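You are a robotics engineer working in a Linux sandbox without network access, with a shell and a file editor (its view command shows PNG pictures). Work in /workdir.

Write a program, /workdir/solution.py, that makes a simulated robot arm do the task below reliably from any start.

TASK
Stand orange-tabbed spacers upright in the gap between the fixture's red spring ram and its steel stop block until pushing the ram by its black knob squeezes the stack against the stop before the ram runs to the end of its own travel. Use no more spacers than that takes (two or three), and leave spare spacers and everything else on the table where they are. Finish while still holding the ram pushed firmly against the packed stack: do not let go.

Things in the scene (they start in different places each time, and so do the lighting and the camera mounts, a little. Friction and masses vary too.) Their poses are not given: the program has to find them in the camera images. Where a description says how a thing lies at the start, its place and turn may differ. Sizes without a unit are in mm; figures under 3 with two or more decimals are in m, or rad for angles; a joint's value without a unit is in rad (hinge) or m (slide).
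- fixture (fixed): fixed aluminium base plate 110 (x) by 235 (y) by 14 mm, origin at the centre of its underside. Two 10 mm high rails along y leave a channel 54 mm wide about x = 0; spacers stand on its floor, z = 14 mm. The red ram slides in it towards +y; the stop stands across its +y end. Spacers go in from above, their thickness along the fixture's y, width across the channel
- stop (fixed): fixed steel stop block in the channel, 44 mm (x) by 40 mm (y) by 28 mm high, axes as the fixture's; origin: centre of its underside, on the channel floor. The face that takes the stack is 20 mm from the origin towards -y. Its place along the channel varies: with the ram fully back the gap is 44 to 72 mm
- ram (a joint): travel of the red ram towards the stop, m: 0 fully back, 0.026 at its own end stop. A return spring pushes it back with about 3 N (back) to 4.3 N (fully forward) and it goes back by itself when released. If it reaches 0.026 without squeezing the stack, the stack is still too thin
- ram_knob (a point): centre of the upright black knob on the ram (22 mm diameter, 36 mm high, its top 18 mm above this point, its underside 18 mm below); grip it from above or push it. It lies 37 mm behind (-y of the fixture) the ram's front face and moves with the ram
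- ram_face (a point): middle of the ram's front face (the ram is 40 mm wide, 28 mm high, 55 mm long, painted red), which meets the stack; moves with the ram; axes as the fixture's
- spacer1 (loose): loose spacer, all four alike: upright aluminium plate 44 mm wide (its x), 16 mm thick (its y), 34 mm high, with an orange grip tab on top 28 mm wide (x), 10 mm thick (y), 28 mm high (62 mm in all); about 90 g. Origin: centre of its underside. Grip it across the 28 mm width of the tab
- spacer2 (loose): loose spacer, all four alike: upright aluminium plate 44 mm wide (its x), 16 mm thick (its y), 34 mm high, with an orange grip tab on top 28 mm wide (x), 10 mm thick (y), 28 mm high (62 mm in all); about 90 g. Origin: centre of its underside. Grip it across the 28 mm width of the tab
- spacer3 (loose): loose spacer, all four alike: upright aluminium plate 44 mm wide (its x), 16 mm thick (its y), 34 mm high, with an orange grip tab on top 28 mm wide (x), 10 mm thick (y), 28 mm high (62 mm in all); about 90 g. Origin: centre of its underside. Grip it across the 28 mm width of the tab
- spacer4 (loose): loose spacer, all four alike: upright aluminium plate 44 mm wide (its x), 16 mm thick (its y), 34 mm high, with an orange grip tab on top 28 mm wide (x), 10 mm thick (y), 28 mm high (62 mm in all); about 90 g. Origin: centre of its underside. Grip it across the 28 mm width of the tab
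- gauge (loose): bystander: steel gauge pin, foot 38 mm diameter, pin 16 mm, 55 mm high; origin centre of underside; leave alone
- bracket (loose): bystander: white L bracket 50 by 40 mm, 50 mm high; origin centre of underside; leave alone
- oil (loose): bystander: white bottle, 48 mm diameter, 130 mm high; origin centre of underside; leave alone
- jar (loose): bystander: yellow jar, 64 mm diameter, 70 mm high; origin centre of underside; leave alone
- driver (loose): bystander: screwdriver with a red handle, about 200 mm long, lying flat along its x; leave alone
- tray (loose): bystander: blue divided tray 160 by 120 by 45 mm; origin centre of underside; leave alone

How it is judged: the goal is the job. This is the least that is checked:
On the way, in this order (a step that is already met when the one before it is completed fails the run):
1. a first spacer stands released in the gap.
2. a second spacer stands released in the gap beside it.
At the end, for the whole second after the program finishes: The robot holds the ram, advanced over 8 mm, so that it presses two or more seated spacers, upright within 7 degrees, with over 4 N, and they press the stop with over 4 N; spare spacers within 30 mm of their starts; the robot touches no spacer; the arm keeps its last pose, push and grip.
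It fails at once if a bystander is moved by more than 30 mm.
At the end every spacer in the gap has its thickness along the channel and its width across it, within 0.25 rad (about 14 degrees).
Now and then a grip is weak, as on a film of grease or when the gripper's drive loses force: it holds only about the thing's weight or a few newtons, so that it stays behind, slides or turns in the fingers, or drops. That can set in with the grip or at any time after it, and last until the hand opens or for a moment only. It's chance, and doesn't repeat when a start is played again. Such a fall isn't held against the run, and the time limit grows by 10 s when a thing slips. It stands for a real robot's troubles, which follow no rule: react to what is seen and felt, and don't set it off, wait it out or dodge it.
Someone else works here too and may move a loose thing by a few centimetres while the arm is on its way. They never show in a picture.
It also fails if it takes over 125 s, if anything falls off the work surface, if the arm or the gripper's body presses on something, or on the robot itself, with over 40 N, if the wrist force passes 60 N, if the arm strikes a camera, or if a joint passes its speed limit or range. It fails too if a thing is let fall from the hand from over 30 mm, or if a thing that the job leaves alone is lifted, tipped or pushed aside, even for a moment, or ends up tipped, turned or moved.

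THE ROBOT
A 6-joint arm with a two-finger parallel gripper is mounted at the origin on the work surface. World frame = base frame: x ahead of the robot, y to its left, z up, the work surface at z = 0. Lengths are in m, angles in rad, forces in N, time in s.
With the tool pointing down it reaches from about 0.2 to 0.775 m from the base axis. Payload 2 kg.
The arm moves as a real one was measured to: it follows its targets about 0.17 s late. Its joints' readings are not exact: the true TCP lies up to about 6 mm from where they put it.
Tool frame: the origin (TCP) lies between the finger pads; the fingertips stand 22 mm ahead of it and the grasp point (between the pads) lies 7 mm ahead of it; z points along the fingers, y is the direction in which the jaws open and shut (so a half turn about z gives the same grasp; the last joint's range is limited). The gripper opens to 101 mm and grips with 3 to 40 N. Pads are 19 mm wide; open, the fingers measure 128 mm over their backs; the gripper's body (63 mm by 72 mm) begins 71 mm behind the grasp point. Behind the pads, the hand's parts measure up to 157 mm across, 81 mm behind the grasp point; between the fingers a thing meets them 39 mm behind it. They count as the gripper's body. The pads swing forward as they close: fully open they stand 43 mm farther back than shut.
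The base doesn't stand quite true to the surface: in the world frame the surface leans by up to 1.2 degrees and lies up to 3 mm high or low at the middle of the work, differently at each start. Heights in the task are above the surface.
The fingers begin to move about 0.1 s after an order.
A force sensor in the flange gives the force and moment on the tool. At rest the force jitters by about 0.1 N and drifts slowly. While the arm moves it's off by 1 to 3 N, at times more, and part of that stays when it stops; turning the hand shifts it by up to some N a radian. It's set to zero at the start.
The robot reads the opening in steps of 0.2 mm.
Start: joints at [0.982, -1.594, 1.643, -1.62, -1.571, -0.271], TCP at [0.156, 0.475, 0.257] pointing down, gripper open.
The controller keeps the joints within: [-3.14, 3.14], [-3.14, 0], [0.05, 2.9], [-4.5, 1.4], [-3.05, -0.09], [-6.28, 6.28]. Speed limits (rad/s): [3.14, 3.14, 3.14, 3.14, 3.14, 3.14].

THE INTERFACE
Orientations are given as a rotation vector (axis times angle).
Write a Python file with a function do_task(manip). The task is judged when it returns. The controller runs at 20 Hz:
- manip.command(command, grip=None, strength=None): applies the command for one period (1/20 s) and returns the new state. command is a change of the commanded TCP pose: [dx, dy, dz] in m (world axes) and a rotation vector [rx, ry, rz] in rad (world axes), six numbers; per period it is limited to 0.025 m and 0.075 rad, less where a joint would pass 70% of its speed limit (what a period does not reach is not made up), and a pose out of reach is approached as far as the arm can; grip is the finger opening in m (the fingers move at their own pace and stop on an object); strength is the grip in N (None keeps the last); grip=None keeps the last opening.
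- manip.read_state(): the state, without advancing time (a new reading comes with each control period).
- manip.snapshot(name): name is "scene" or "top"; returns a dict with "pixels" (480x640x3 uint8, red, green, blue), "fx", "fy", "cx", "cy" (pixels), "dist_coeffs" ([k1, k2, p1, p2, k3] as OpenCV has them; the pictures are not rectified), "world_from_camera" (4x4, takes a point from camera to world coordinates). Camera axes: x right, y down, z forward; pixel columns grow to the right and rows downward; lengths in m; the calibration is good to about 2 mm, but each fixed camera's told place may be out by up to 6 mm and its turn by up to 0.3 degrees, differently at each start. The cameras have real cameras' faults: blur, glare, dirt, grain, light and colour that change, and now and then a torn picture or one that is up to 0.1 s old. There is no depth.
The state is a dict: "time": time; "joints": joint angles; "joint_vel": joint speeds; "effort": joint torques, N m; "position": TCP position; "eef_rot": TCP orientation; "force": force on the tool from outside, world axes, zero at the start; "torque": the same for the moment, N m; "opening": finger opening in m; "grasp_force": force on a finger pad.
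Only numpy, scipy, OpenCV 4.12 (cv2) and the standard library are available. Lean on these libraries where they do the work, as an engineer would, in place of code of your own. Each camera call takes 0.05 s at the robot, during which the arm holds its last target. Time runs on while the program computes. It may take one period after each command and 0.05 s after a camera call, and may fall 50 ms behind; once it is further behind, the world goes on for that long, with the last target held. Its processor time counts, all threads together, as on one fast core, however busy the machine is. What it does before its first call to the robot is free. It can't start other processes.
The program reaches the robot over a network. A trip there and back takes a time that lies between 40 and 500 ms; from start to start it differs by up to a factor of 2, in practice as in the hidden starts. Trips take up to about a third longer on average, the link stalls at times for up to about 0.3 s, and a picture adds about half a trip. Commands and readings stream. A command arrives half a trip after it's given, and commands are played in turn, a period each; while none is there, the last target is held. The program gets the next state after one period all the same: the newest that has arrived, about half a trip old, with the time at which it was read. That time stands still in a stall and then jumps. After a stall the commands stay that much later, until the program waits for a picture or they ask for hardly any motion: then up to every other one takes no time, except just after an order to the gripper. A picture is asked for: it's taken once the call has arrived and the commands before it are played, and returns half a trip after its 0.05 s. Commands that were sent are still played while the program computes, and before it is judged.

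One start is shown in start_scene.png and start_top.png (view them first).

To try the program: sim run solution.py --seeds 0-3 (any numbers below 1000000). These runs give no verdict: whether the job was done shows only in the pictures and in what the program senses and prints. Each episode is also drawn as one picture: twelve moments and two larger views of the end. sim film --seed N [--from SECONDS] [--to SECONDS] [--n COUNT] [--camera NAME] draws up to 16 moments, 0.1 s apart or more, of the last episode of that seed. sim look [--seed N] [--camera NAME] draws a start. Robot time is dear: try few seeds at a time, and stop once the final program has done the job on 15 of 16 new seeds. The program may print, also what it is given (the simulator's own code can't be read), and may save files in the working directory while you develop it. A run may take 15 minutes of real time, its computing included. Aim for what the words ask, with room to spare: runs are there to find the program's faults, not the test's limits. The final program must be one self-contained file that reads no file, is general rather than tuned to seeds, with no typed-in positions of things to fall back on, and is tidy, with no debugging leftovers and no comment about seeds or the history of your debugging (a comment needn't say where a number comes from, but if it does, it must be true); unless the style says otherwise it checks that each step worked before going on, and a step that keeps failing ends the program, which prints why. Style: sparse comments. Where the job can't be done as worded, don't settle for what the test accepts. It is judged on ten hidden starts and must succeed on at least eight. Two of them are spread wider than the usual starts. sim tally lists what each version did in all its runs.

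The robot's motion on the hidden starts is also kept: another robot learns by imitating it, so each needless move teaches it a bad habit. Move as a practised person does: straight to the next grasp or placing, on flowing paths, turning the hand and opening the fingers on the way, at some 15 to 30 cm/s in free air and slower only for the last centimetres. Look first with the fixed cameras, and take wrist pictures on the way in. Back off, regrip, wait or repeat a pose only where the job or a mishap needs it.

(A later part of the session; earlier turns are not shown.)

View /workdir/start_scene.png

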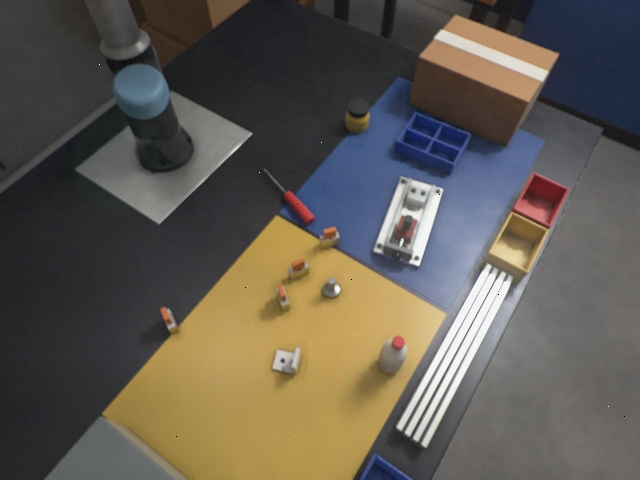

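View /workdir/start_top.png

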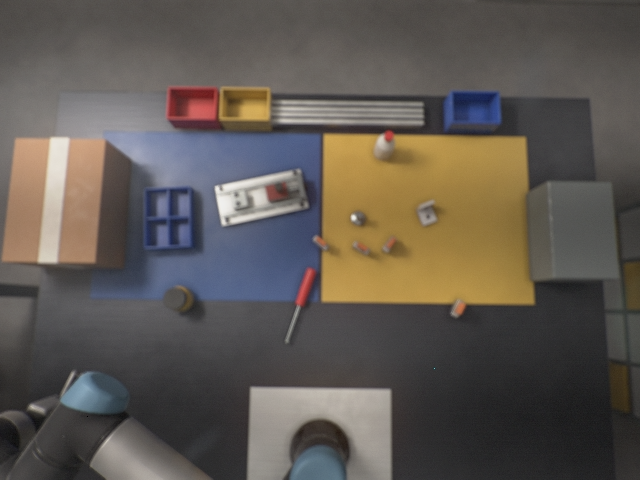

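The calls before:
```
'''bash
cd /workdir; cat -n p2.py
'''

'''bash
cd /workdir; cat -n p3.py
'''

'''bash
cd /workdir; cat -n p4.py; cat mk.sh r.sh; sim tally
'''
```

```text
     1	
     2	
     3	# -------------------------------------------------------------------- motion
     4	
     5	Leg = namedtuple("Leg", "position axes speed lead", defaults=(None, 0.28, 0.0))
     6	
     7	
     8	def tool_axes(axes):
     9	    """Tool pointing down, its jaws closing along the x of `axes`."""
    10	    return np.column_stack([axes[:, 1], axes[:, 0], -axes[:, 2]])
    11	
    12	
    13	def plumb(closing):
    14	    return tool_axes(rot_z(np.arctan2(closing[1], closing[0])))
    15	
    16	
    17	def within_reach(position, axes):
    18	    """Whether the arm can take a tilted tool pose, clear of its wrist's singularity and of the table."""
    19	    wrist = position - 0.311 * axes[:, 2]
    20	    radius = np.hypot(*wrist[:2])
    21	    if radius < 0.28:
    22	        return False
    23	    sideways = rot_z(np.arctan2(wrist[1], wrist[0]) - np.arcsin(0.133 / radius))[:, 1]
    24	    back = np.cross(sideways, axes[:, 2])
    25	    forearm_end = wrist + 0.1 * back / np.linalg.norm(back) - 0.133 * sideways
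    26	    stretch = np.linalg.norm(forearm_end - 0.163 * UP)
    27	    return np.linalg.norm(back) > 0.55 and 0.26 < stretch < 0.78 and forearm_end[2] > 0.14
    28	
    29	
    30	def hand_points(opening):
    31	    """Points on the outside of the hand, in the tool frame."""
    32	    tips = 0.022 - swing(opening)
    33	    sections = [(tips, 0.0095, (0.0, 0.009)), (tips - 0.015, 0.0095, (0.0, 0.012)),
    34	                (tips - 0.035, 0.012, (0.006, 0.020)), (tips - 0.055, 0.013, (0.01, 0.027))]
    35	    fingers = [[x, side * (opening / 2 + y), z] for z, half, ys in sections
    36	               for x in (-half, 0, half) for y in ys for side in (-1, 1)]
    37	    body = [[x, y, z] for z in (-0.064, -0.09, -0.12, -0.16, -0.2, -0.25)
    38	            for x in (-0.034, 0, 0.034) for y in (-0.038, -0.013, 0.013, 0.038)]
    39	    return np.array(fingers + body)
    40	
    41	
    42	def swing(opening):
    43	    """How much farther back than shut the pads stand."""
    44	    return 0.055 - np.sqrt(0.055 ** 2 - (opening / 2 + 0.003) ** 2)
    45	
    46	
    47	class Arm:
    48	    TURN_RATE = 1.2
    49	
    50	    def __init__(self, manip):
    51	        self.manip = manip
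    52	        self.state = manip.read_state()
    53	        self.position = np.array(self.state["position"], float)
    54	        self.rotation = Rotation.from_rotvec(self.state["eef_rot"])
    55	        self.history = [self.state]
    56	
    57	    def step(self, shift=(0, 0, 0), turn=(0, 0, 0), grip=None, strength=None):
    58	        self.state = self.manip.command(np.concatenate([shift, turn]).astype(float), grip, strength)
    59	        self.position = self.position + shift
    60	        self.rotation = Rotation.from_rotvec(turn) * self.rotation
    61	        if self.state["time"] > self.history[-1]["time"]:
    62	            self.history.append(self.state)
    63	
    64	    def move(self, *legs, grip=None, strength=None, stop=None):
    65	        """Run legs that blend into each other, each starting `lead` s before the last one ends.
    66	
    67	        Returns False if `stop` broke the move off.
    68	        """
    69	        rates = np.zeros((1000, 6))
    70	        position, rotation, end, last = self.position, self.rotation, 0, 0
    71	        for leg in legs:
    72	            target = rotation if leg.axes is None else Rotation.from_matrix(leg.axes)
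    73	            change = np.concatenate([leg.position - position, (target * rotation.inv()).as_rotvec()])
    74	            distance, angle = np.linalg.norm(change[:3]), np.linalg.norm(change[3:])
    75	            cruise = max(distance / leg.speed, angle / self.TURN_RATE, PERIOD)
    76	            ramp = np.clip(round((0.1 + 1.1 * min(leg.speed, 3 * distance + angle)) / PERIOD), 3, 8)
    77	            profile = np.convolve(np.ones(int(np.ceil(cruise / PERIOD))), np.hanning(ramp + 2)[1:-1])
    78	            start = max(end - round(leg.lead / PERIOD), 0)
    79	            end = start + len(profile)
    80	            rates[start:end] += np.outer(profile / profile.sum(), change)
    81	            position, rotation, last = leg.position, target, max(last, end)
    82	        for rate in rates[:last]:
    83	            self.step(rate[:3], rate[3:], grip, strength)
    84	            grip = strength = None
    85	            if stop and stop():
    86	                if np.linalg.norm(rate[:3]) > 0.004:
    87	                    for share in (0.7, 0.4, 0.15):
    88	                        self.step(share * rate[:3], share * rate[3:])
    89	                return False
    90	        return True
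    91	
    92	    def press(self, direction, distance, speed, lead, stop):
    93	        """Advance until `stop`, the target never over `lead` ahead of the last reading.
    94	
    95	        The readings come late, so the bounded lead is what limits the contact force.
    96	        """
    97	        start, rate = self.position, 0.0
    98	        for _ in range(round((3 + 3 * distance / speed) / PERIOD)):
    99	            left = distance - (self.position - start) @ direction
   100	            if stop() or (left < 1e-5 and self.arrived(0.001)):
   101	                break
   102	            room = lead - (self.position - self.state["position"]) @ direction
   103	            rate = np.clip(min(rate + speed * PERIOD / 3, room / 2, left), 0, speed * PERIOD)
   104	            self.step(rate * direction)
   105	        return stop()
   106	
   107	    def hold(self, seconds, until=lambda: False):
   108	        for _ in range(round(seconds / PERIOD)):
   109	            if until():
   110	                break
   111	            self.step()
   112	        return until()
   113	
   114	    def settle(self):
   115	        """Wait for a free arm to stop, and make up for any motion that its limits have cut."""
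   116	        position, axes = self.position, self.rotation.as_matrix()
   117	        self.hold(0.3)
   118	        self.hold(2.0, self.still)
   119	        rotation = Rotation.from_rotvec(self.state["eef_rot"])
   120	        if not self.arrived(0.002) or (rotation * self.rotation.inv()).magnitude() > 0.02:
   121	            self.position, self.rotation = np.array(self.state["position"]), rotation
   122	            self.move(Leg(position, axes, 0.1))
   123	
   124	    def arrived(self, within=0.0005):
   125	        return np.linalg.norm(self.state["position"] - self.position) < within
   126	
   127	    def still(self):
   128	        recent = np.array([state["position"] for state in self.history[-4:]])
   129	        return np.ptp(recent, axis=0).max() < 0.00005
   130	
   131	    def fingers_still(self):
   132	        return np.ptp([state["opening"] for state in self.history[-3:]]) < 0.0003
   133	
   134	    def force(self, readings=2):
   135	        return np.mean([state["force"] for state in self.history[-readings:]], 0)
   136	
   137	    def grasp(self, width, strength):
   138	        """Close the fingers; true if they hold something about `width` wide."""
   139	        self.step(grip=max(width - 0.014, 0.0), strength=strength)
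   140	        self.hold(2.0, lambda: self.state["grasp_force"] > 0.6 * strength or not self.holds(width) or (
   141	            self.state["opening"] < width + 0.002 and self.fingers_still()))
   142	        return self.holds(width) and self.state["opening"] < width + 0.003
   143	
   144	    def holds(self, width):
   145	        return self.state["opening"] > width - 0.0055
   146	
   147	    def weakest_grip(self, since):
   148	        return min((state["grasp_force"] for state in self.history[since:]), default=np.inf)
   149	
   150	    def release(self, opening):
   151	        self.step(grip=opening)
   152	        self.hold(0.2)
   153	
   154	    def hides(self, point, eye):
   155	        """Whether the arm's links are in the line of sight from `eye` to `point`."""
   156	        base, shoulder, elbow = self.state["joints"][:3]
   157	        out, side, _ = rot_z(base).T
   158	        joints = [0.163 * UP + 0.425 * (np.cos(shoulder) * out - np.sin(shoulder) * UP)]
   159	        joints.append(joints[0] + 0.392 * (np.cos(shoulder + elbow) * out - np.sin(shoulder + elbow) * UP))
   160	        tcp = self.state["position"]
   161	        joints += [joints[1] + 0.133 * side, tcp + 0.33 * UP, tcp + 0.03 * UP]
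   162	        links = np.vstack([np.linspace(a, b, 12) for a, b in zip(joints, joints[1:])])
   163	        line = (eye - point) / np.linalg.norm(eye - point)
   164	        return np.linalg.norm(np.cross(links - point, line), axis=1).min() < 0.068
   165	
   166	    def snapshot(self, camera):
   167	        shot = self.manip.snapshot(camera)
   168	        self.state = self.manip.read_state()
   169	        self.history.append(self.state)
   170	        return shot
```

```text
     1	
     2	
     3	# ---------------------------------------------------------------------- task
     4	
     5	# `hold` is the TCP's pose in the spacer's frame, `attitude` how the spacer will be set down.
     6	Grasp = namedtuple("Grasp", "hold width opening attitude")
     7	
     8	
     9	class Spacer:
    10	    def __init__(self, name, yaw):
    11	        self.name, self.yaw = name, yaw
    12	        self.home = None
    13	        self.hidden = False     # out of the scene camera's sight
    14	        self.handled = False    # taken up, so no longer a spare
    15	        self.fallen = None      # its pose while it is not upright
    16	
    17	
    18	class Job:
    19	    GRASP = np.array([0.0, 0.0, 0.061])   # TCP in the spacer's frame
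    20	    KNOB_GRASP = KNOB + [0.0, 0.0, 0.012]
    21	    OPEN = 0.046
    22	    CARRY = 0.098                         # height of a carried spacer's underside
    23	    GRIP = 14.0                           # light, so that a tab gives way in a hard touchdown
    24	    PUSH = 20.0
    25	    STIFFNESS = 6000.0                    # of the arm along the channel, N/m
    26	
    27	    def __init__(self, manip):
    28	        self.arm, self.est = Arm(manip), Estimate()
    29	        self.spacers, self.seated = [], []
    30	        self.first_views, self.bottle, self.clutter = None, None, None
    31	        self.red = {}
    32	        self.cap_seen = False
    33	        self.unchecked = None   # seated, but not yet seen standing
    34	        self.grip_checked = 0   # readings up to here have been checked for slips
    35	        self.needed = 2
    36	
    37	    def run(self):
    38	        self.survey()
    39	        # A gap near the limit is tried with two spacers first.
    40	        self.needed = 2 if self.est.gap() < 2 * THICKNESS + RAM_TRAVEL + 0.001 else 3
    41	        print(f"Gap {self.est.gap() * 1000:.1f} mm")
    42	        mishaps = 0
    43	        while True:
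    44	            try:
    45	                fallen = [spacer for spacer in self.spacers if spacer.fallen]
    46	                if fallen:
    47	                    self.retrieve(fallen[0])
    48	                elif len(self.seated) < self.needed and self.room() > 0.005:
    49	                    self.add_spacer()
    50	                elif self.squeeze():
    51	                    print(f"Holding the ram against {len(self.seated)} spacers")
    52	                    return
    53	                else:
    54	                    self.needed = max(self.needed, len(self.seated) + 1)
    55	            except Mishap as mishap:
    56	                print(f"Mishap: {mishap}")
    57	                mishaps += 1
    58	                if mishaps > 5:
    59	                    raise Failure(f"too many mishaps, the last: {mishap}")
    60	                self.take_stock()
    61	
    62	    # Geometry
    63	
    64	    def tcp_for(self, point):
    65	        return point - self.est.arm_error(point)
    66	
    67	    def true_tcp(self, position):
    68	        return position + self.est.arm_error(position)
    69	
    70	    def pose_of(self, spacer):
    71	        return spacer.fallen or self.est.on_table(*self.est[spacer.name], spacer.yaw, FLOOR * (spacer in self.seated))
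    72	
    73	    def held_pose(self, position, axes):
    74	        return Pose(self.true_tcp(position) + axes @ self.est["hand"], tool_axes(axes))
    75	
    76	    def wrist_yaw(self, yaw):
    77	        """Of the two equal grasps, the one nearer to the grasp at the fixture."""
    78	        reference = half_turn(self.est["fixture"][2])
    79	        return reference + half_turn(yaw - reference)
    80	
    81	    def fixture_tool_axes(self):
    82	        return tool_axes(self.est.on_table(0, 0, half_turn(self.est["fixture"][2])).axes)
    83	
    84	    def along_channel(self, spacer):
    85	        return self.est.fixture().local(self.pose_of(spacer).origin)[1]
    86	
    87	    def stack_face(self):
    88	        """Where along the channel the free gap ends."""
    89	        face = self.est["fixture"][3]
    90	        for y in sorted(map(self.along_channel, self.seated), reverse=True):
    91	            face = min(face - THICKNESS, y - THICKNESS / 2)
    92	        return face
    93	
    94	    def room(self):
    95	        """The play that one more spacer would have."""
    96	        return self.stack_face() - RAM_FACE - THICKNESS
    97	
    98	    def travel(self, target, axes, height, grip=None, stop=None, loaded=False):
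    99	        """Up to `height`, across and down to `target`, over the bottle if it is in the way."""
   100	        start = self.arm.position
   101	        berth, overhead = (0.06, 0.085) if loaded else (0.075, 0.04)
   102	        line = np.linspace(start[:2], target[:2], 40)
   103	        if self.bottle is None or np.linalg.norm(line - self.bottle[:2], axis=1).min() < berth:
   104	            height = max(height, BOTTLE_HEIGHT + overhead)
   105	        legs = [Leg(np.append(start[:2], height))] if start[2] < height - 0.015 else []
   106	        if target[2] < height - 0.015:
   107	            legs += [Leg(np.append(target[:2], height), axes, lead=0.25), Leg(target, lead=0.3)]
   108	        else:
   109	            legs += [Leg(target, axes, lead=0.25)]
   110	        return self.arm.move(*legs, grip=grip, stop=stop)
   111	
   112	    # Looking
   113	
   114	    def view(self, camera):
   115	        view = View(camera, self.arm.snapshot(camera), self.est)
   116	        if camera in self.red:
   117	            view.mute(self.red[camera])
   118	        return view
   119	
   120	    def observe_tab(self, view, spacer, sighting, noise=1.0):
   121	        return self.est.observe(lambda: view.project(self.pose_of(spacer).at(TAB_CENTRE)),
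   122	                                sighting.pixel, noise * (0.15 + 2 * sighting.misfit))
   123	
   124	    def survey(self):
   125	        for attempt in range(4):
   126	            self.est = Estimate()
   127	            views = [self.view("top"), self.view("scene")]
   128	            if measure_fixture(self.est, views):
   129	                self.find_spacers(views)
   130	                if len(self.spacers) >= (3 if attempt < 3 else 2):
   131	                    self.first_views, self.bottle, self.clutter = views, find_bottle(views), clutter(views[0])
   132	                    self.red = {view.name: view.red_things() for view in views}
   133	                    return
   134	        raise Failure("the fixture and enough spacers were not found in the pictures")
   135	
   136	    def find_spacers(self, views):
   137	        found, self.spacers = [], []
   138	        for view in views:
   139	            pixels, orange = view.blobs(TAB_CENTRE[2])
   140	            for pixel in pixels[orange][:5]:
   141	                pose = self.est.on_table(*view.locate(pixel, TAB_CENTRE[2])[:2])
   142	                if np.any(np.abs(self.est.fixture().local(pose.origin)[:2]) > [0.06, 0.12]):
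   143	                    sighting = fit_standing(view, pose, pixel)
   144	                    if convincing(sighting):
   145	                        found.append((view, sighting, view.locate(sighting.pixel, TAB_CENTRE[2])[:2]))
   146	        found.sort(key=lambda f: f[1].misfit / f[1].strength)
   147	        while found and len(self.spacers) < 4:
   148	            best_view, best, place = found[0]
   149	            near = [f[:2] for f in found if np.linalg.norm(f[2] - place) < 0.035]
   150	            found = [f for f in found if np.linalg.norm(f[2] - place) >= 0.035]
   151	            pair = near[:1] + [f for f in near if f[0] is not best_view][:1]
   152	            if len(pair) < 2 and not convincing(best, 0.25):
   153	                continue
   154	            turn = np.average([half_turn(s.yaw - best.yaw) for _, s in pair],
   155	                              weights=[(2 if v.name == "scene" else 1) / s.misfit ** 2 for v, s in pair])
   156	            spacer = Spacer(f"spacer {len(self.spacers) + 1}", self.wrist_yaw(best.yaw + turn))
   157	            self.est.reset(spacer.name, place, 0.03)
   158	            for view, sighting in pair:
   159	                self.observe_tab(view, spacer, sighting)
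   160	            spacer.home = self.pose_of(spacer)
   161	            spacer.hidden = all(view.name != "scene" for view, _ in pair)
   162	            self.spacers.append(spacer)
   163	
   164	    def look_at_cap(self):
   165	        """Tie the arm to the cameras by the blue cap on its wrist."""
   166	        view, state = self.view("top"), self.arm.state
   167	        position, lean = state["position"], Rotation.from_rotvec(state["eef_rot"]).as_matrix()[:, 2] + UP
   168	
   169	        def cap():
   170	            offset = rot_z(np.arctan2(position[1], position[0])) @ CAP_OFFSET - CAP_OFFSET[2] * lean
   171	            return self.true_tcp(position) + offset + self.est["cap"]
   172	
   173	        pixel = find_cap(view, cap())
   174	        print("DBG cap", pixel, view.project(cap()), find_cap.dbg[:2])
   175	        self.cap_seen = pixel is not None and self.est.observe(lambda: view.project(cap()), pixel, 0.4)
   176	
   177	    def follow(self, view, spacer, reach=0.09):
   178	        """Find a standing spacer again, where it was or where it has been moved to."""
   179	        pose = self.pose_of(spacer)
   180	        others = [self.pose_of(s).origin for s in self.spacers if s is not spacer]
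   181	        pixels, orange = view.blobs(TAB_CENTRE[2])
   182	        places = [(view.locate(pixel, TAB_CENTRE[2]), pixel) for pixel in pixels[orange][:8]]
   183	        for place, pixel in sorted(places, key=lambda p: np.linalg.norm((p[0] - pose.origin)[:2])):
   184	            if np.linalg.norm((place - pose.origin)[:2]) > reach + 0.007:
   185	                break
   186	            if any(np.linalg.norm((place - other)[:2]) < 0.02 for other in others):
   187	                continue
   188	            sighting = fit_standing(view, pose, pixel)
   189	            shift = np.linalg.norm(view.locate(sighting.pixel, TAB_CENTRE[2]) - pose.at(TAB_CENTRE))
   190	            turn = half_turn(sighting.yaw)
   191	            print("DBG look %.1f mm %.1f deg" % (shift * 1e3, np.degrees(turn)), sighting[2:])
   192	            if not convincing(sighting) or shift > reach:
   193	                continue
   194	            if shift > 0.003 or abs(turn) > 0.15:
   195	                self.est.loosen(spacer.name, 0.03)
   196	                self.observe_tab(view, spacer, sighting)
   197	                spacer.yaw += turn
   198	            return True
   199	        return False
   200	
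   201	    def stands_in_gap(self, view, spacer):
   202	        """Check a seated spacer in a picture, and refine its place."""
   203	        pose, fixture = self.pose_of(spacer), self.est.fixture()
   204	        eye = fixture.local(view.pose().origin)[1]
   205	        behind, before = [fixture.at(RAM)], [fixture.at(KNOB_BOX)]
   206	        for other in sorted(self.seated, key=lambda s: -abs(self.along_channel(s) - eye)):
   207	            if other is not spacer:
   208	                nearer = abs(self.along_channel(other) - eye) < abs(self.along_channel(spacer) - eye)
   209	                (before if nearer else behind).append(self.pose_of(other).at(TAB))
   210	        expected = view.project(pose.at(TAB_CENTRE))
   211	        sighting = fit_tab(view, pose, expected + grid(2, 2), behind=behind, before=before)
   212	        miss = view.locate(sighting.pixel, FLOOR + TAB_CENTRE[2]) - pose.at(TAB_CENTRE)
   213	        print("DBG seated", view.name, miss @ fixture.axes * 1e3, np.degrees(sighting.yaw), sighting[2:])
   214	        if not convincing(sighting) or np.linalg.norm(miss) > 0.005 or abs(sighting.yaw) > 0.3:
   215	            return False
   216	        self.est.loosen(spacer.name, 0.0008)
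   217	        self.observe_tab(view, spacer, sighting, noise=1.4)
   218	        return True
   219	
   220	    # Spacers
   221	
   222	    def awkwardness(self, spacer):
   223	        """The way to carry it, plus penalties for things close to where the hand must go."""
   224	        pose = self.pose_of(spacer)
   225	        cost = np.linalg.norm(pose.origin - self.est.fixture().origin) - 10 * spacer.handled + 0.4 * spacer.hidden
   226	        fingers = [[x, y, 0.045] for x in (-0.046, -0.039, -0.032, 0.032, 0.039, 0.046) for y in (-0.012, 0, 0.012)]
   227	        cost += 1.5 * sample(self.clutter, self.first_views[0].project(pose.at(fingers))).mean()
   228	        if self.bottle is not None:
   229	            across = np.abs(pose.local(self.bottle)[:2]) - [0.050, 0.034]
   230	            cost += 40 * max(0.040 - np.linalg.norm(np.maximum(across, 0)), 0)
   231	        return cost
   232	
   233	    def add_spacer(self):
   234	        loose = [s for s in self.spacers if s not in self.seated]
   235	        if not loose:
   236	            raise Failure("no spacer is left")
   237	        print("DBG cost", [round(self.awkwardness(s), 2) for s in loose])
   238	        spacer = min(loose, key=self.awkwardness)
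   239	        for _ in range(3):
   240	            self.approach(spacer)
   241	            if self.pick(spacer) and self.carry(spacer):
   242	                return self.seat(spacer)
   243	        raise Mishap(f"{spacer.name} keeps staying behind")
   244	
   245	    def lookout(self, spacer, extra):
   246	        """A TCP above the spacer, just far enough behind it for the scene camera to see its tab."""
   247	        pose = self.pose_of(spacer)
   248	        away = pose.origin - self.first_views[1].pose().origin
   249	        distance = np.linalg.norm(away[:2])
   250	        slant = distance / -away[2]
   251	        offset = max(0.02, 0.05 - 0.04 * slant, 0.068 - 0.085 * slant) + extra
   252	        return self.tcp_for(pose.at(self.GRASP)) + 0.06 * UP + offset * np.append(away[:2] / distance, 0)
   253	
   254	    def approach(self, spacer):
   255	        """Stop short of the spacer and look again, as it may have been moved meanwhile."""
   256	        # One that slipped from the fingers and is now farther off may not be upright.
   257	        reach, extra = 0.02 if spacer.handled else 0.09, 0.0
   258	        for _ in range(4):
   259	            before = self.pose_of(spacer)
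   260	            lookout = self.lookout(spacer, extra)
   261	            self.travel(lookout, tool_axes(before.axes), lookout[2], grip=self.OPEN)
   262	            scene = self.view("scene")
   263	            if not self.cap_seen:
   264	                self.look_at_cap()
   265	            if self.unchecked:
   266	                self.check_seated(scene)
   267	            before = self.pose_of(spacer)
   268	            if self.follow(scene, spacer, reach):
   269	                if np.linalg.norm(self.pose_of(spacer).origin - before.origin) < 0.006:
   270	                    return
   271	            elif spacer.hidden:
   272	                return
   273	            elif extra:
   274	                break
   275	            else:
   276	                extra = 0.04
   277	        raise Mishap(f"{spacer.name} is not seen where it stood")
   278	
   279	    def check_seated(self, scene):
   280	        """See that the last spacer stands in the gap, unless the arm hides it from both cameras."""
   281	        spacer, self.unchecked = self.unchecked, None
   282	        tab = self.pose_of(spacer).at(TAB_CENTRE)
   283	        top_hidden, scene_hidden = (self.arm.hides(tab, view.pose().origin) for view in self.first_views)
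   284	        print("DBG hidden", top_hidden, scene_hidden)
   285	        if not scene_hidden and self.stands_in_gap(scene, spacer):
   286	            return
   287	        if top_hidden and scene_hidden:
   288	            return
   289	        if not self.stands_in_gap(self.view("scene" if top_hidden else "top"), spacer):
   290	            raise Mishap(f"{spacer.name} is not seen where it was put")
   291	
   292	    def pick(self, spacer):
   293	        arm, est = self.arm, self.est
   294	        pose = self.pose_of(spacer)
   295	        axes, grasp = tool_axes(pose.axes), self.tcp_for(pose.at(self.GRASP))
   296	        rest = arm.force()
   297	        if not arm.move(Leg(grasp + 0.04 * UP, axes, 0.16), Leg(grasp, speed=0.1, lead=0.2),
   298	                        stop=lambda: arm.force()[2] - rest[2] > 10):
   299	            raise Mishap(f"the fingers met something on the way down to {spacer.name}")
   300	        arm.hold(0.05)
   301	        if not arm.grasp(TAB_WIDTH, self.GRIP):
   302	            print("DBG opening", arm.state["opening"])
   303	            arm.release(self.OPEN)
   304	            print(f"Missed {spacer.name}")
   305	            return False
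   306	        spacer.handled = True
   307	        # The fingers centre the tab across its width; the other two offsets stay.
   308	        est.derive("hand", lambda: (self.pose_of(spacer).origin - self.true_tcp(grasp)) @ axes * [1, 0, 1], 0.0005)
   309	        return True
   310	
   311	    def slot_tcp(self, clearance, height):
   312	        """TCP that puts the held spacer `clearance` from the stack, its underside at `height`."""
   313	        point = self.est.fixture().at([0, self.stack_face() - clearance - THICKNESS / 2, height])
   314	        return self.tcp_for(point - self.fixture_tool_axes() @ self.est["hand"])
   315	
   316	    def entry_clearance(self):
   317	        return min(0.006, self.room() / 2)
   318	
   319	    def carry(self, spacer):
   320	        """Take the held spacer above the gap; false if it slid out during the lift."""
   321	        arm = self.arm
   322	        start, hover = arm.position, self.slot_tcp(self.entry_clearance(), self.CARRY)
   323	        self.grip_checked = len(arm.history) + 2
   324	        if self.travel(hover, self.fixture_tool_axes(), max(start[2] + 0.06, hover[2]),
   325	                       stop=lambda: not arm.holds(TAB_WIDTH), loaded=True):
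   326	            return True
   327	        print("DBG lost at", arm.state["time"], arm.state["position"] - start)
   328	        if np.linalg.norm((arm.state["position"] - start)[:2]) > 0.03:
   329	            raise Mishap(f"{spacer.name} dropped on the way")
   330	        print(f"{spacer.name} stayed behind")
   331	        return False
   332	
   333	    def note_slips(self):
   334	        """A dip in the pads' force means the tab may have slid."""
   335	        if self.arm.weakest_grip(self.grip_checked) < 0.6 * self.GRIP:
   336	            print("The grip weakened")
   337	            self.est.loosen("hand", [0.0015, 0, 0.007])
   338	        self.grip_checked = len(self.arm.history)
   339	
   340	    def look_at_held(self):
   341	        """Measure the held tab against the fixture; false if it cannot be made out."""
   342	        view, axes = self.view("scene"), self.fixture_tool_axes()
   343	        position = self.arm.state["position"]
   344	        if not self.arm.holds(TAB_WIDTH) or self.arm.state["opening"] > TAB_WIDTH + 0.004:
   345	            raise Mishap("the spacer dropped above the gap")
   346	        if not self.arm.arrived(0.0008):
   347	            print("DBG not arrived")
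   348	            return False
   349	        self.note_slips()
   350	        pose = self.held_pose(position, axes)
   351	        side = np.sign(pose.local(view.pose().origin))
   352	        # Squeezed between dark pads, the tab looks shifted away from the nearer one.
   353	        apparent = TAB_CENTRE + side * [-0.0015, 0.0006, 0]
   354	        expected = view.project(pose.at(apparent))
   355	        slides = view.project(pose.at(apparent - np.outer([0.006, 0.012, 0.018], UP)))
   356	        pad = pose.at(box((0.012, 0.019, 0.030), (side[0] * 0.020, 0, 0.057)))
   357	        sighting = fit_tab(view, pose, np.vstack([expected + grid(2, 2), slides]), pad=pad,
   358	                           behind=[self.pose_of(s).at(TAB) for s in self.seated])
   359	        print("DBG held", self.arm.state["opening"], sighting.pixel - expected, sighting[2:])
   360	        if not convincing(sighting, 0.4):
   361	            return False
   362	        # A tab that is far below where it should be has slid in the fingers.
   363	        below = (sighting.pixel - expected) @ (slides[0] - expected) > 0
   364	        for slack, gate in (([0, 0, 0.0003], 2.5), ([0.001, 0, 0.012] if below else [0.004, 0, 0], 3.5)):
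   365	            self.est.loosen("hand", slack)
   366	            if self.est.observe(lambda: view.project(self.held_pose(position, axes).at(apparent)),
   367	                                sighting.pixel, 0.25 + 1.5 * sighting.misfit, gate):
   368	                print("DBG hand", self.est["hand"] * 1e3, gate)
   369	                return True
   370	        return False
   371	
   372	    def underside(self, position):
   373	        """Height in the fixture of the held spacer's underside with the TCP at `position`."""
   374	        return self.est.fixture().local(self.held_pose(position, self.fixture_tool_axes()).origin)[2]
   375	
   376	    def lower(self, slow_from):
   377	        """Lower the held spacer into the gap until it touches. Returns the TCP at the touch."""
   378	        arm, clearance = self.arm, self.entry_clearance()
   379	        rest, mark = arm.force(), len(arm.history)
   380	
   381	        def stopped(force):
   382	            return not arm.holds(TAB_WIDTH) or arm.force()[2] - rest[2] > force
   383	
   384	        arm.move(Leg(self.slot_tcp(clearance, self.CARRY - 0.012), speed=0.12),
   385	                 Leg(self.slot_tcp(clearance, slow_from + 0.008), speed=0.14, lead=0.2),
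   386	                 Leg(self.slot_tcp(clearance, slow_from), speed=0.03, lead=0.15), stop=lambda: stopped(8))
   387	        touched = arm.press(-UP, slow_from + 0.004, 0.006, 0.0028, lambda: stopped(3.5))
   388	        if not arm.holds(TAB_WIDTH):
   389	            raise Mishap("the spacer dropped into the gap")
   390	        if not touched:
   391	            raise Failure("the floor of the gap was not felt")
   392	        touch = arm.state["position"]
   393	        for state in reversed(arm.history[mark:]):
   394	            if state["force"][2] - rest[2] < 3:
   395	                break
   396	            touch = state["position"]
   397	        if not arm.arrived(0.0035):
   398	            arm.hold(1.0, arm.still)
   399	        return touch
   400	
   401	    def seat(self, spacer):
   402	        arm, est = self.arm, self.est
   403	        slow_from = FLOOR
   404	        for _ in range(3):
   405	            arm.hold(0.25)
   406	            if not any(self.look_at_held() for _ in range(3)):
   407	                print("The held tab cannot be made out; going in by feel")
   408	                slow_from = FLOOR + 0.038
   409	            doubt = est.deviation(lambda: self.underside(arm.position))[0]
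   410	            touch = self.lower(max(slow_from, FLOOR + max(doubt, 3 * doubt - 0.003)))
   411	            print("DBG touch %.2f+-%.2f" % (self.underside(touch) * 1e3, doubt * 1e3), arm.state["position"] - touch, arm.state["time"])
   412	            if self.underside(touch) < FLOOR + 0.007:
   413	                break
   414	            print(f"{spacer.name} touched down too high")
   415	            slow_from = min(self.underside(touch) + 0.003, FLOOR + 0.04)
   416	            est.loosen("hand", [0.002, 0.001, 0.004])
   417	            arm.move(Leg(self.slot_tcp(self.entry_clearance(), self.CARRY), speed=0.15))
   418	        else:
   419	            raise Failure(f"{spacer.name} does not go down into the gap")
   420	        self.note_slips()
   421	        if not est.observe(lambda: self.underside(touch), FLOOR, 0.0004, 3.0):
   422	            est.loosen("hand", [0, 0, 0.01])
   423	            est.observe(lambda: self.underside(touch), FLOOR, 0.0004)
   424	        # Take the load off and, if another spacer may follow, close up to the stack.
   425	        final = np.append(touch[:2], arm.state["position"][2] + 0.0005)
   426	        if est.gap() > THICKNESS * (len(self.seated) + 1) + RAM_TRAVEL - 0.002:
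   427	            final[:2] = self.slot_tcp(0.0015, FLOOR)[:2]
   428	        arm.move(Leg(final, speed=0.025))
   429	        arm.release(self.OPEN)
   430	        est.derive(spacer.name, lambda: self.held_pose(final, self.fixture_tool_axes()).origin[:2], 0.0005)
   431	        spacer.yaw = self.wrist_yaw(est["fixture"][2])
   432	        self.seated.append(spacer)
   433	        self.unchecked = spacer
   434	
   435	    # Ram
   436	
   437	    def squeeze(self):
   438	        """Push the ram; true if it holds the stack, false if it ran to its own end."""
   439	        arm, est = self.arm, self.est
   440	        fixture, axes = est.fixture(), self.fixture_tool_axes()
   441	        along = fixture.axes[:, 1]
   442	        knob = self.tcp_for(fixture.at(self.KNOB_GRASP))
   443	        expected = est.gap() - THICKNESS * len(self.seated)
   444	        for _ in range(4):
   445	            if np.all(np.abs(fixture.local(arm.position) - fixture.local(knob)) < [0.008, 0.12, 0.02]):
   446	                arm.move(Leg(knob, axes, 0.1), grip=self.OPEN)
   447	            else:
   448	                self.travel(knob + 0.045 * UP, axes, knob[2] + 0.05, grip=self.OPEN)
   449	                arm.move(Leg(knob, speed=0.1))
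   450	            arm.hold(0.15)
   451	            travel = self.push_ram(along, expected)
   452	            print("DBG travel", travel, expected)
   453	            if travel is not None:
   454	                at_end = travel > RAM_TRAVEL - 0.00035
   455	                if not at_end and abs(travel - expected) < 0.003:
   456	                    return True
   457	                if not at_end and travel < min(expected, RAM_TRAVEL) - 0.003:
   458	                    arm.move(Leg(knob, speed=0.06))
   459	                    raise Mishap("the ram stopped short of where the stack should stop it")
   460	                if expected > RAM_TRAVEL - 0.002 and abs(travel - RAM_TRAVEL) < 0.003:
   461	                    print("The stack is still too thin")
   462	                    arm.move(Leg(knob, speed=0.06))
   463	                    arm.release(self.OPEN)
   464	                    self.pack_estimates()
   465	                    return False
   466	            print("The knob slipped")
   467	            arm.release(self.OPEN)
   468	        raise Failure("the ram cannot be held against the stack")
   469	
   470	    def push_ram(self, along, expected):
   471	        """Grip the knob and push until it is held firmly. Returns the ram's travel, or None if it slipped."""
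   472	        arm = self.arm
   473	        # The knob cannot move sideways: close on it gently, then centre the hand on it.
   474	        arm.step(grip=KNOB_WIDTH - 0.014, strength=7)
   475	        arm.hold(2.0, lambda: arm.state["opening"] < self.OPEN - 0.002)
   476	        rest, start = arm.force(3), arm.position
   477	        arm.hold(2.0, arm.fingers_still)
   478	        across = self.est.fixture().axes[:, 0]
   479	        load = (arm.force() - rest) @ across
   480	        play = max(arm.state["opening"] - KNOB_WIDTH + 0.001, 0) / 2 * np.sign(load)
   481	        relief = arm.state["position"] - start + play * across
   482	        relief -= (relief @ along) * along
   483	        print("DBG relief", relief @ self.est.fixture().axes * 1e3, arm.force() - rest, arm.state["opening"], arm.state["time"])
   484	        if not arm.holds(KNOB_WIDTH):
   485	            return None
   486	        arm.move(Leg(start + relief, speed=0.02))
   487	        arm.step(strength=35)
   488	
   489	        def push():
   490	            return (rest - arm.force()) @ along
   491	
   492	        def travel():
   493	            return (arm.state["position"] - start) @ along - FINGER_GIVE * push()
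   494	
   495	        def slipped():
   496	            # Near the ram's end even a small slip would be mistaken for a thin stack.
   497	            doubtful = expected > RAM_TRAVEL - 0.003 and arm.weakest_grip(mark) < 12
   498	            return doubtful or not arm.holds(KNOB_WIDTH) or travel() > min(expected + 0.004, RAM_TRAVEL + 0.002)
   499	
   500	        mark = len(arm.history) + 16
   501	        arm.move(Leg(start + relief + max(min(expected, RAM_TRAVEL) - 0.009, 0.003) * along, speed=0.025))
   502	        arm.press(along, 0.02, 0.008, 0.0045, lambda: slipped() or push() > 9)
   503	        for _ in range(4):
   504	            arm.hold(1.5, lambda: slipped() or arm.still())
   505	            print("DBG push", (arm.force()-rest)@self.est.fixture().axes, travel(), arm.state["opening"], arm.state["time"])
   506	            if slipped():
   507	                return None
   508	            if 0.8 * self.PUSH < push() < 1.7 * self.PUSH:
   509	                arm.hold(0.3)
   510	                return travel() if push() > 0.7 * self.PUSH and not slipped() else None
   511	            arm.move(Leg(arm.position + (self.PUSH - push()) / self.STIFFNESS * along, speed=0.01))
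   512	            arm.hold(0.6)
   513	        return None
   514	
   515	    def pack_estimates(self):
   516	        """The ram has pushed the spacers at least as far as its own end."""
   517	        face = RAM_FACE + RAM_TRAVEL
   518	        for spacer in sorted(self.seated, key=self.along_channel):
   519	            shift = max(face + THICKNESS / 2 - self.along_channel(spacer), 0)
   520	            self.est[spacer.name][:] += shift * self.est.fixture().axes[:2, 1]
   521	            face = self.along_channel(spacer) + THICKNESS / 2
```

```text
     1	
     2	    # Mishaps
     3	
     4	    def take_stock(self):
     5	        """Draw back so that both cameras see the table, and find every spacer again."""
     6	        arm = self.arm
     7	        arm.release(self.OPEN)
     8	        start = arm.position
     9	        clear = np.append(start[:2] * 0.27 / np.linalg.norm(start[:2]), 0.2)
    10	        self.travel(clear, self.fixture_tool_axes(), clear[2])
    11	        arm.settle()
    12	        self.account_for_spacers([self.view("top"), self.view("scene")])
    13	
    14	    def account_for_spacers(self, views):
    15	        def unmoved(spacer):
    16	            if spacer in self.seated:
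    17	                return any(self.stands_in_gap(view, spacer) for view in views)
    18	            if spacer.handled or spacer.fallen:
    19	                return False
    20	            in_scene = self.follow(views[1], spacer, 0.005)
    21	            spacer.hidden = not in_scene and self.follow(views[0], spacer, 0.005)
    22	            return in_scene or spacer.hidden
    23	
    24	        missing = [spacer for spacer in self.spacers if not unmoved(spacer)]
    25	        self.seated = [spacer for spacer in self.seated if spacer not in missing]
    26	        self.unchecked = None
    27	        known = [self.pose_of(spacer) for spacer in self.spacers if spacer not in missing]
    28	        backgrounds = []
    29	        for first in self.first_views:
    30	            gone = sum(paint(first, s.home.at(np.vstack([PLATE, TAB])), 3)
    31	                       for s in self.spacers if s.handled or s in missing)
    32	            picture = first.rgb.astype(np.uint8)
    33	            backgrounds.append((cv2.inpaint(picture, gone, 3, cv2.INPAINT_TELEA) if np.any(gone) else picture)
    34	                               .astype(np.float32))
    35	        found = []
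    36	        for point in triangulate_tabs(views, known)[:len(missing) + 2]:
    37	            if len(found) == len(missing):
    38	                break
    39	            pose, strength = fit_fallen(views, backgrounds, point, known + found, self.est.fixture())
    40	            print("DBG fallen", point * 1e3, pose, strength)
    41	            if strength > 14:
    42	                found.append(pose)
    43	        # A spare is near where it stood; one that was in the hand may be anywhere.
    44	        for spacer in sorted(missing, key=lambda s: s.handled):
    45	            found.sort(key=lambda pose: np.linalg.norm(pose.origin - self.pose_of(spacer).origin))
    46	            if found and (spacer.handled or np.linalg.norm(found[0].origin - self.pose_of(spacer).origin) < 0.1):
    47	                self.adopt(spacer, found.pop(0))
    48	            else:
    49	                print(f"Cannot find {spacer.name}; going on without it")
    50	                self.spacers.remove(spacer)
    51	
    52	    def adopt(self, spacer, pose):
    53	        """Record a spacer found after a mishap as standing, seated or fallen."""
    54	        fixture = self.est.fixture()
    55	        tab = pose.at(TAB_CENTRE)
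    56	        x, y, z = fixture.local(tab) - TAB_CENTRE
    57	        yaw = np.arctan2(pose.axes[1, 0], pose.axes[0, 0])
    58	        upright = pose.axes[2, 2] > np.cos(0.2)
    59	        seated = (upright and abs(z - FLOOR) < 0.005 and abs(x) < 0.007 and RAM_FACE < y < self.est["fixture"][3]
    60	                  and abs(half_turn(yaw - self.est["fixture"][2])) < 0.2)
    61	        spacer.fallen = None if seated or (upright and abs(z) < 0.007) else pose
    62	        spacer.yaw = self.wrist_yaw(yaw)
    63	        self.est.reset(spacer.name, fixture.at([x, y, z])[:2], 0.0015)
    64	        if seated:
    65	            self.seated.append(spacer)
    66	        print(f"Found {spacer.name} {'in the gap' if seated else 'fallen' if spacer.fallen else 'standing'}")
    67	
    68	    def intrusion(self, points, ignore):
    69	        """How deep points reach into the table, the fixture, other spacers and bystanders."""
    70	        fixture = self.est.fixture()
    71	        x, y, z = np.moveaxis(fixture.local(points), -1, 0)
    72	        face = self.est["fixture"][3]
    73	        blocks = [(0.056, -0.119, 0.119, FLOOR), (0.038, -0.119, 0.119, 0.024), (0.023, face - 0.001, face + 0.041, 0.045),
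    74	                  (0.021, -0.119, RAM_FACE + 0.001, 0.042), (0.036, -0.128, -0.098, 0.052),
    75	                  (0.013, KNOB[1] - 0.013, KNOB[1] + 0.013, 0.079)]
    76	        height = np.max([top * ((abs(x) < half) & (low < y) & (y < high)) for half, low, high, top in blocks], 0)
    77	        view = self.first_views[0]
    78	        busy = sample(self.clutter, view.project(points * [1, 1, 0] + 0.03 * UP)) > 0.5
    79	        busy &= (abs(x) > 0.068) | (abs(y) > 0.135)
    80	        for spacer in self.spacers:
    81	            busy &= np.linalg.norm((points - spacer.home.origin)[..., :2], axis=-1) > 0.036
    82	        depth = np.maximum(height, 0.06 * busy) - z
    83	        if self.bottle is not None:
    84	            close = np.linalg.norm((points - self.bottle)[..., :2], axis=-1) < 0.04
    85	            depth = np.maximum(depth, close * (BOTTLE_HEIGHT + 0.01) - z)
    86	        for spacer in self.spacers:
    87	            if spacer is not ignore:
    88	                inside = [0.026, 0.012, 0.035] - np.abs(self.pose_of(spacer).local(points) - [0, 0, 0.031])
    89	                depth = np.maximum(depth, inside.min(-1))
    90	        return np.maximum(depth, 0).max(-1)
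    91	
    92	    def plan_grasp(self, spacer):
    93	        """The best free grasp on a fallen spacer's tab, or None."""
    94	        pose, heading = spacer.fallen, self.fixture_tool_axes()[:, 1]
    95	        best, best_cost = None, np.inf
    96	        for (turn, width, across), lean in itertools.product(
    97	                ((0.0, TAB_WIDTH, 0.010), (np.pi / 2, 0.010, TAB_WIDTH)), np.radians(np.arange(-105, 106, 7.5))):
    98	            frame = rot_z(turn + np.pi * (pose.axes @ rot_z(turn)[:, 0] @ heading < 0))
    99	            axes = frame @ Rotation.from_euler("x", lean).as_matrix() @ tool_axes(np.eye(3))
   100	            tilt = np.arccos(np.clip(-(pose.axes @ axes)[2, 2], -1, 1))
   101	            if tilt > np.radians(50) or not within_reach(pose.at(TAB_CENTRE), pose.axes @ axes):
   102	                continue
   103	            # The hand cannot lean far enough to stand it up from a steep grasp: it is laid down elsewhere first.
   104	            steep = abs(lean) > np.radians(70)
   105	            attitude = Pose(np.zeros(3), np.eye(3))
   106	            if steep:
   107	                lying = Rotation.from_rotvec(-np.sign(lean) * np.pi / 2 * frame[:, 0]).as_matrix()
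   108	                attitude = Pose((0.008 if turn == 0 else 0.022) * UP - lying @ [0, 0, 0.03], lying)
   109	            for shallow, outward, margin in itertools.product((0, 0.15, 0.3), (0, 0.004, 0.008), (0.009, 0.006)):
   110	                tips = frame @ [0, np.sin(lean) * (across * (0.5 - shallow) - 0.004),
   111	                                0.040 + 0.006 * abs(np.sin(lean)) + outward]
   112	                hold = Pose(tips - (0.022 - swing(width)) * axes[:, 2], axes)
   113	                points = np.vstack([hand_points(width + 2 * margin), hand_points(width)])
   114	                intrusion = self.intrusion(pose.at(hold.at(points)), spacer)
   115	                cost = (tilt ** 2 + 0.6 * lean ** 2 + 0.3 * (turn > 0 or abs(lean) > 0.01) + steep
   116	                        + shallow + 40 * outward - 30 * margin + 300 * intrusion)
   117	                if intrusion < 0.004 and cost < best_cost:
   118	                    best, best_cost = Grasp(hold, width, width + 2 * margin, attitude), cost
   119	        return best
   120	
   121	    def plan_site(self, spacer, grasp):
   122	        """A free pose on the table to which the held spacer can be brought, or None."""
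   123	        fixture, heading = self.est.fixture(), self.fixture_tool_axes()[:, 1]
   124	        upright = grasp.attitude.axes[2, 2] > 0.5
   125	        footprint = [[x, y, 0.008] for x, y in grid(0.045 if upright else 0.075, 0.015)]
   126	        points = np.vstack([grasp.attitude.at(grasp.hold.at(hand_points(grasp.width + 0.03))), footprint])
   127	
   128	        def detour(place):
   129	            if not spacer.handled:
   130	                return np.linalg.norm(place - spacer.home.origin[:2])
   131	            return np.linalg.norm(place - spacer.fallen.origin[:2]) + np.linalg.norm(place - fixture.origin[:2])
   132	
   133	        for place in sorted(spacer.home.origin[:2] + grid(0.3, 0.03), key=detour):
   134	            if not (0.38 < place[0] < 0.66 and -0.42 < place[1] < fixture.origin[1]):
   135	                continue
   136	            sites = []
   137	            for yaw in np.arange(0, 2 * np.pi, np.pi / 6):
   138	                ground = self.est.on_table(*place, yaw)
   139	                site = ground.carry(grasp.attitude)
   140	                tool = site.carry(grasp.hold)
   141	                if tool.axes[:, 1] @ heading > 0.1 and within_reach(*tool):
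   142	                    sites.append((site, ground.at(points)))
   143	            if sites:
   144	                depths = self.intrusion(np.array([points for _, points in sites]), spacer)
   145	                free = [site for (site, _), depth in zip(sites, depths) if depth < (1e-6 if upright else 0.004)]
   146	                if free:
   147	                    return max(free, key=lambda site: np.trace(site.axes.T @ spacer.fallen.axes))
   148	        return None
   149	
   150	    def retrieve(self, spacer):
   151	        """Pick up a fallen spacer and seat it, or set it on the table for a better grasp."""
   152	        arm, est = self.arm, self.est
   153	        grasp = self.plan_grasp(spacer)
   154	        square = (grasp and grasp.width == TAB_WIDTH and grasp.hold.axes[2, 2] < -0.999
   155	                  and len(self.seated) < self.needed and self.room() > 0.005)
   156	        site = self.plan_site(spacer, grasp) if grasp and not square else None
   157	        if not (square or site):
   158	            x, y, _ = est.fixture().local(spacer.fallen.at([0, 0, 0.03]))
   159	            if abs(x) < 0.05 and KNOB[1] - 0.03 < y < est["fixture"][3] + 0.02:
   160	                raise Failure(f"{spacer.name} lies in the ram's way and cannot be gripped")
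   161	            print(f"Cannot get at {spacer.name}; going on without it")
   162	            self.spacers.remove(spacer)
   163	            return
   164	        point, axes = spacer.fallen.carry(grasp.hold)
   165	        print("DBG retrieve", np.degrees(np.arccos(-grasp.hold.axes[2, 2])), np.degrees(np.arccos(-axes[2, 2])), grasp.hold.origin, grasp[1:3], site and site.origin, arm.state["time"])
   166	        target = self.tcp_for(point)
   167	        before = target - 0.03 * axes[:, 2] + 0.015 * UP
   168	        self.travel(before, axes, max(before[2], 0.15), grip=grasp.opening)
   169	        arm.settle()
   170	        rest = arm.force()
   171	        arm.move(Leg(target - 0.010 * axes[:, 2], speed=0.06))
   172	        arm.press(axes[:, 2], 0.010, 0.012, 0.004, lambda: np.linalg.norm(arm.force() - rest) > 8)
   173	        if not arm.grasp(grasp.width, self.GRIP if square else 30):
   174	            arm.release(grasp.opening)
   175	            arm.move(Leg(before, speed=0.1))
   176	            raise Mishap(f"missed the fallen {spacer.name}")
   177	        print("DBG grasped", arm.state["opening"], arm.force() - rest)
   178	        if square:
   179	            est.reset("hand", -grasp.hold.origin @ grasp.hold.axes, [0.003, 0.0005, 0.003])
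   180	            spacer.handled, spacer.fallen = True, None
   181	            if not self.carry(spacer):
   182	                raise Mishap(f"{spacer.name} slid out again")
   183	            self.seat(spacer)
   184	        else:
   185	            self.set_down(spacer, site, grasp)
   186	
   187	    def set_down(self, spacer, site, grasp):
   188	        arm = self.arm
   189	        point, axes = site.carry(grasp.hold)
   190	        target = self.tcp_for(point)
   191	        raised, above = np.append(arm.position[:2], 0.2), np.append(target[:2], 0.2)
   192	
   193	        def lost():
   194	            return not arm.holds(grasp.width)
   195	
   196	        midway = plumb(axes[:, 1] + arm.rotation.as_matrix()[:, 1])
   197	        if not arm.move(Leg(raised, speed=0.2), Leg((raised + above) / 2, midway, lead=0.3),
   198	                        Leg(above, axes, lead=0.35), Leg(target + 0.02 * UP, speed=0.2, lead=0.1), stop=lost):
   199	            raise Mishap(f"{spacer.name} dropped again")
   200	        arm.settle()
   201	        rest = arm.force()
   202	        arm.move(Leg(target + 0.008 * UP, speed=0.04))
   203	        arm.press(-UP, 0.02, 0.007, 0.003, lambda: lost() or arm.force()[2] - rest[2] > 3)
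   204	        print("DBG set down", arm.state["position"] - target)
   205	        arm.move(Leg(arm.state["position"], speed=0.02))
   206	        arm.release(grasp.width + 0.02)
   207	        arm.hold(0.1)
   208	        back = arm.position - 0.04 * axes[:, 2] + 0.02 * UP
   209	        arm.move(Leg(back, speed=0.12), Leg(np.append(back[:2], 0.15), plumb(axes[:, 1]), lead=0.15))
   210	        spacer.handled |= np.linalg.norm(site.origin - spacer.home.origin) > 0.02
   211	        if site.axes[2, 2] < 0.5:
   212	            spacer.fallen = site
   213	            raise Mishap(f"{spacer.name} had to be laid down in a freer place")
   214	        spacer.fallen, spacer.yaw = None, self.wrist_yaw(np.arctan2(site.axes[1, 0], site.axes[0, 0]))
   215	        self.est.reset(spacer.name, site.origin[:2], 0.005)
   216	        print(f"Stood {spacer.name} up again")
   217	
   218	
   219	def do_task(manip):
   220	    try:
   221	        Job(manip).run()
   222	    except Failure as failure:
   223	        print(f"Stopped: {failure}")
cat p1.py p2.py p3.py p4.py devtail.py $1 > dev.py
sim run $1 --seeds $2 | sed 's/np.float64//g; s/\(\.[0-9]\{4\}\)[0-9]*/\1/g; s/(forces smoothed.*limit)//'
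version 1, ex1.py: 1 runs, on seeds 0; peak wrist force 1 N, highest fall 0 mm, largest shift of a thing to be left alone 0 mm
version 2, ex2.py: 15 runs, on seeds 1-15; peak wrist force 0 N, highest fall 0 mm, largest shift of a thing to be left alone 0 mm
version 3, dev.py: 1 runs, on seeds 1; peak wrist force 24 N, highest fall 0 mm, largest shift of a thing to be left alone 0 mm
version 4, dev.py: 4 runs, on seeds 2-5; peak wrist force 60 N, highest fall 0 mm, largest shift of a thing to be left alone 0 mm
version 5, dev.py: 3 runs, on seeds 3,6-7; peak wrist force 61 N, highest fall 0 mm, largest shift of a thing to be left alone 0 mm
version 6, dev.py: 2 runs, on seeds 8,12; peak wrist force 7 N, highest fall 110 mm, largest shift of a thing to be left alone 0 mm
version 7, dev.py: 5 runs, on seeds 3,6-7,12,14; peak wrist force 48 N, highest fall 0 mm, largest shift of a thing to be left alone 0 mm
version 8, dev.py: 5 runs, on seeds 9-11,13,15; peak wrist force 36 N, highest fall 69 mm, largest shift of a thing to be left alone 0 mm
version 9, dev.py: 3 runs, on seeds 8,11,15; peak wrist force 34 N, highest fall 69 mm, largest shift of a thing to be left alone 0 mm
version 10, dev.py: 6 runs, on seeds 20-25; peak wrist force 38 N, highest fall 0 mm, largest shift of a thing to be left alone 0 mm
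The program as it stands hasn't run.
```

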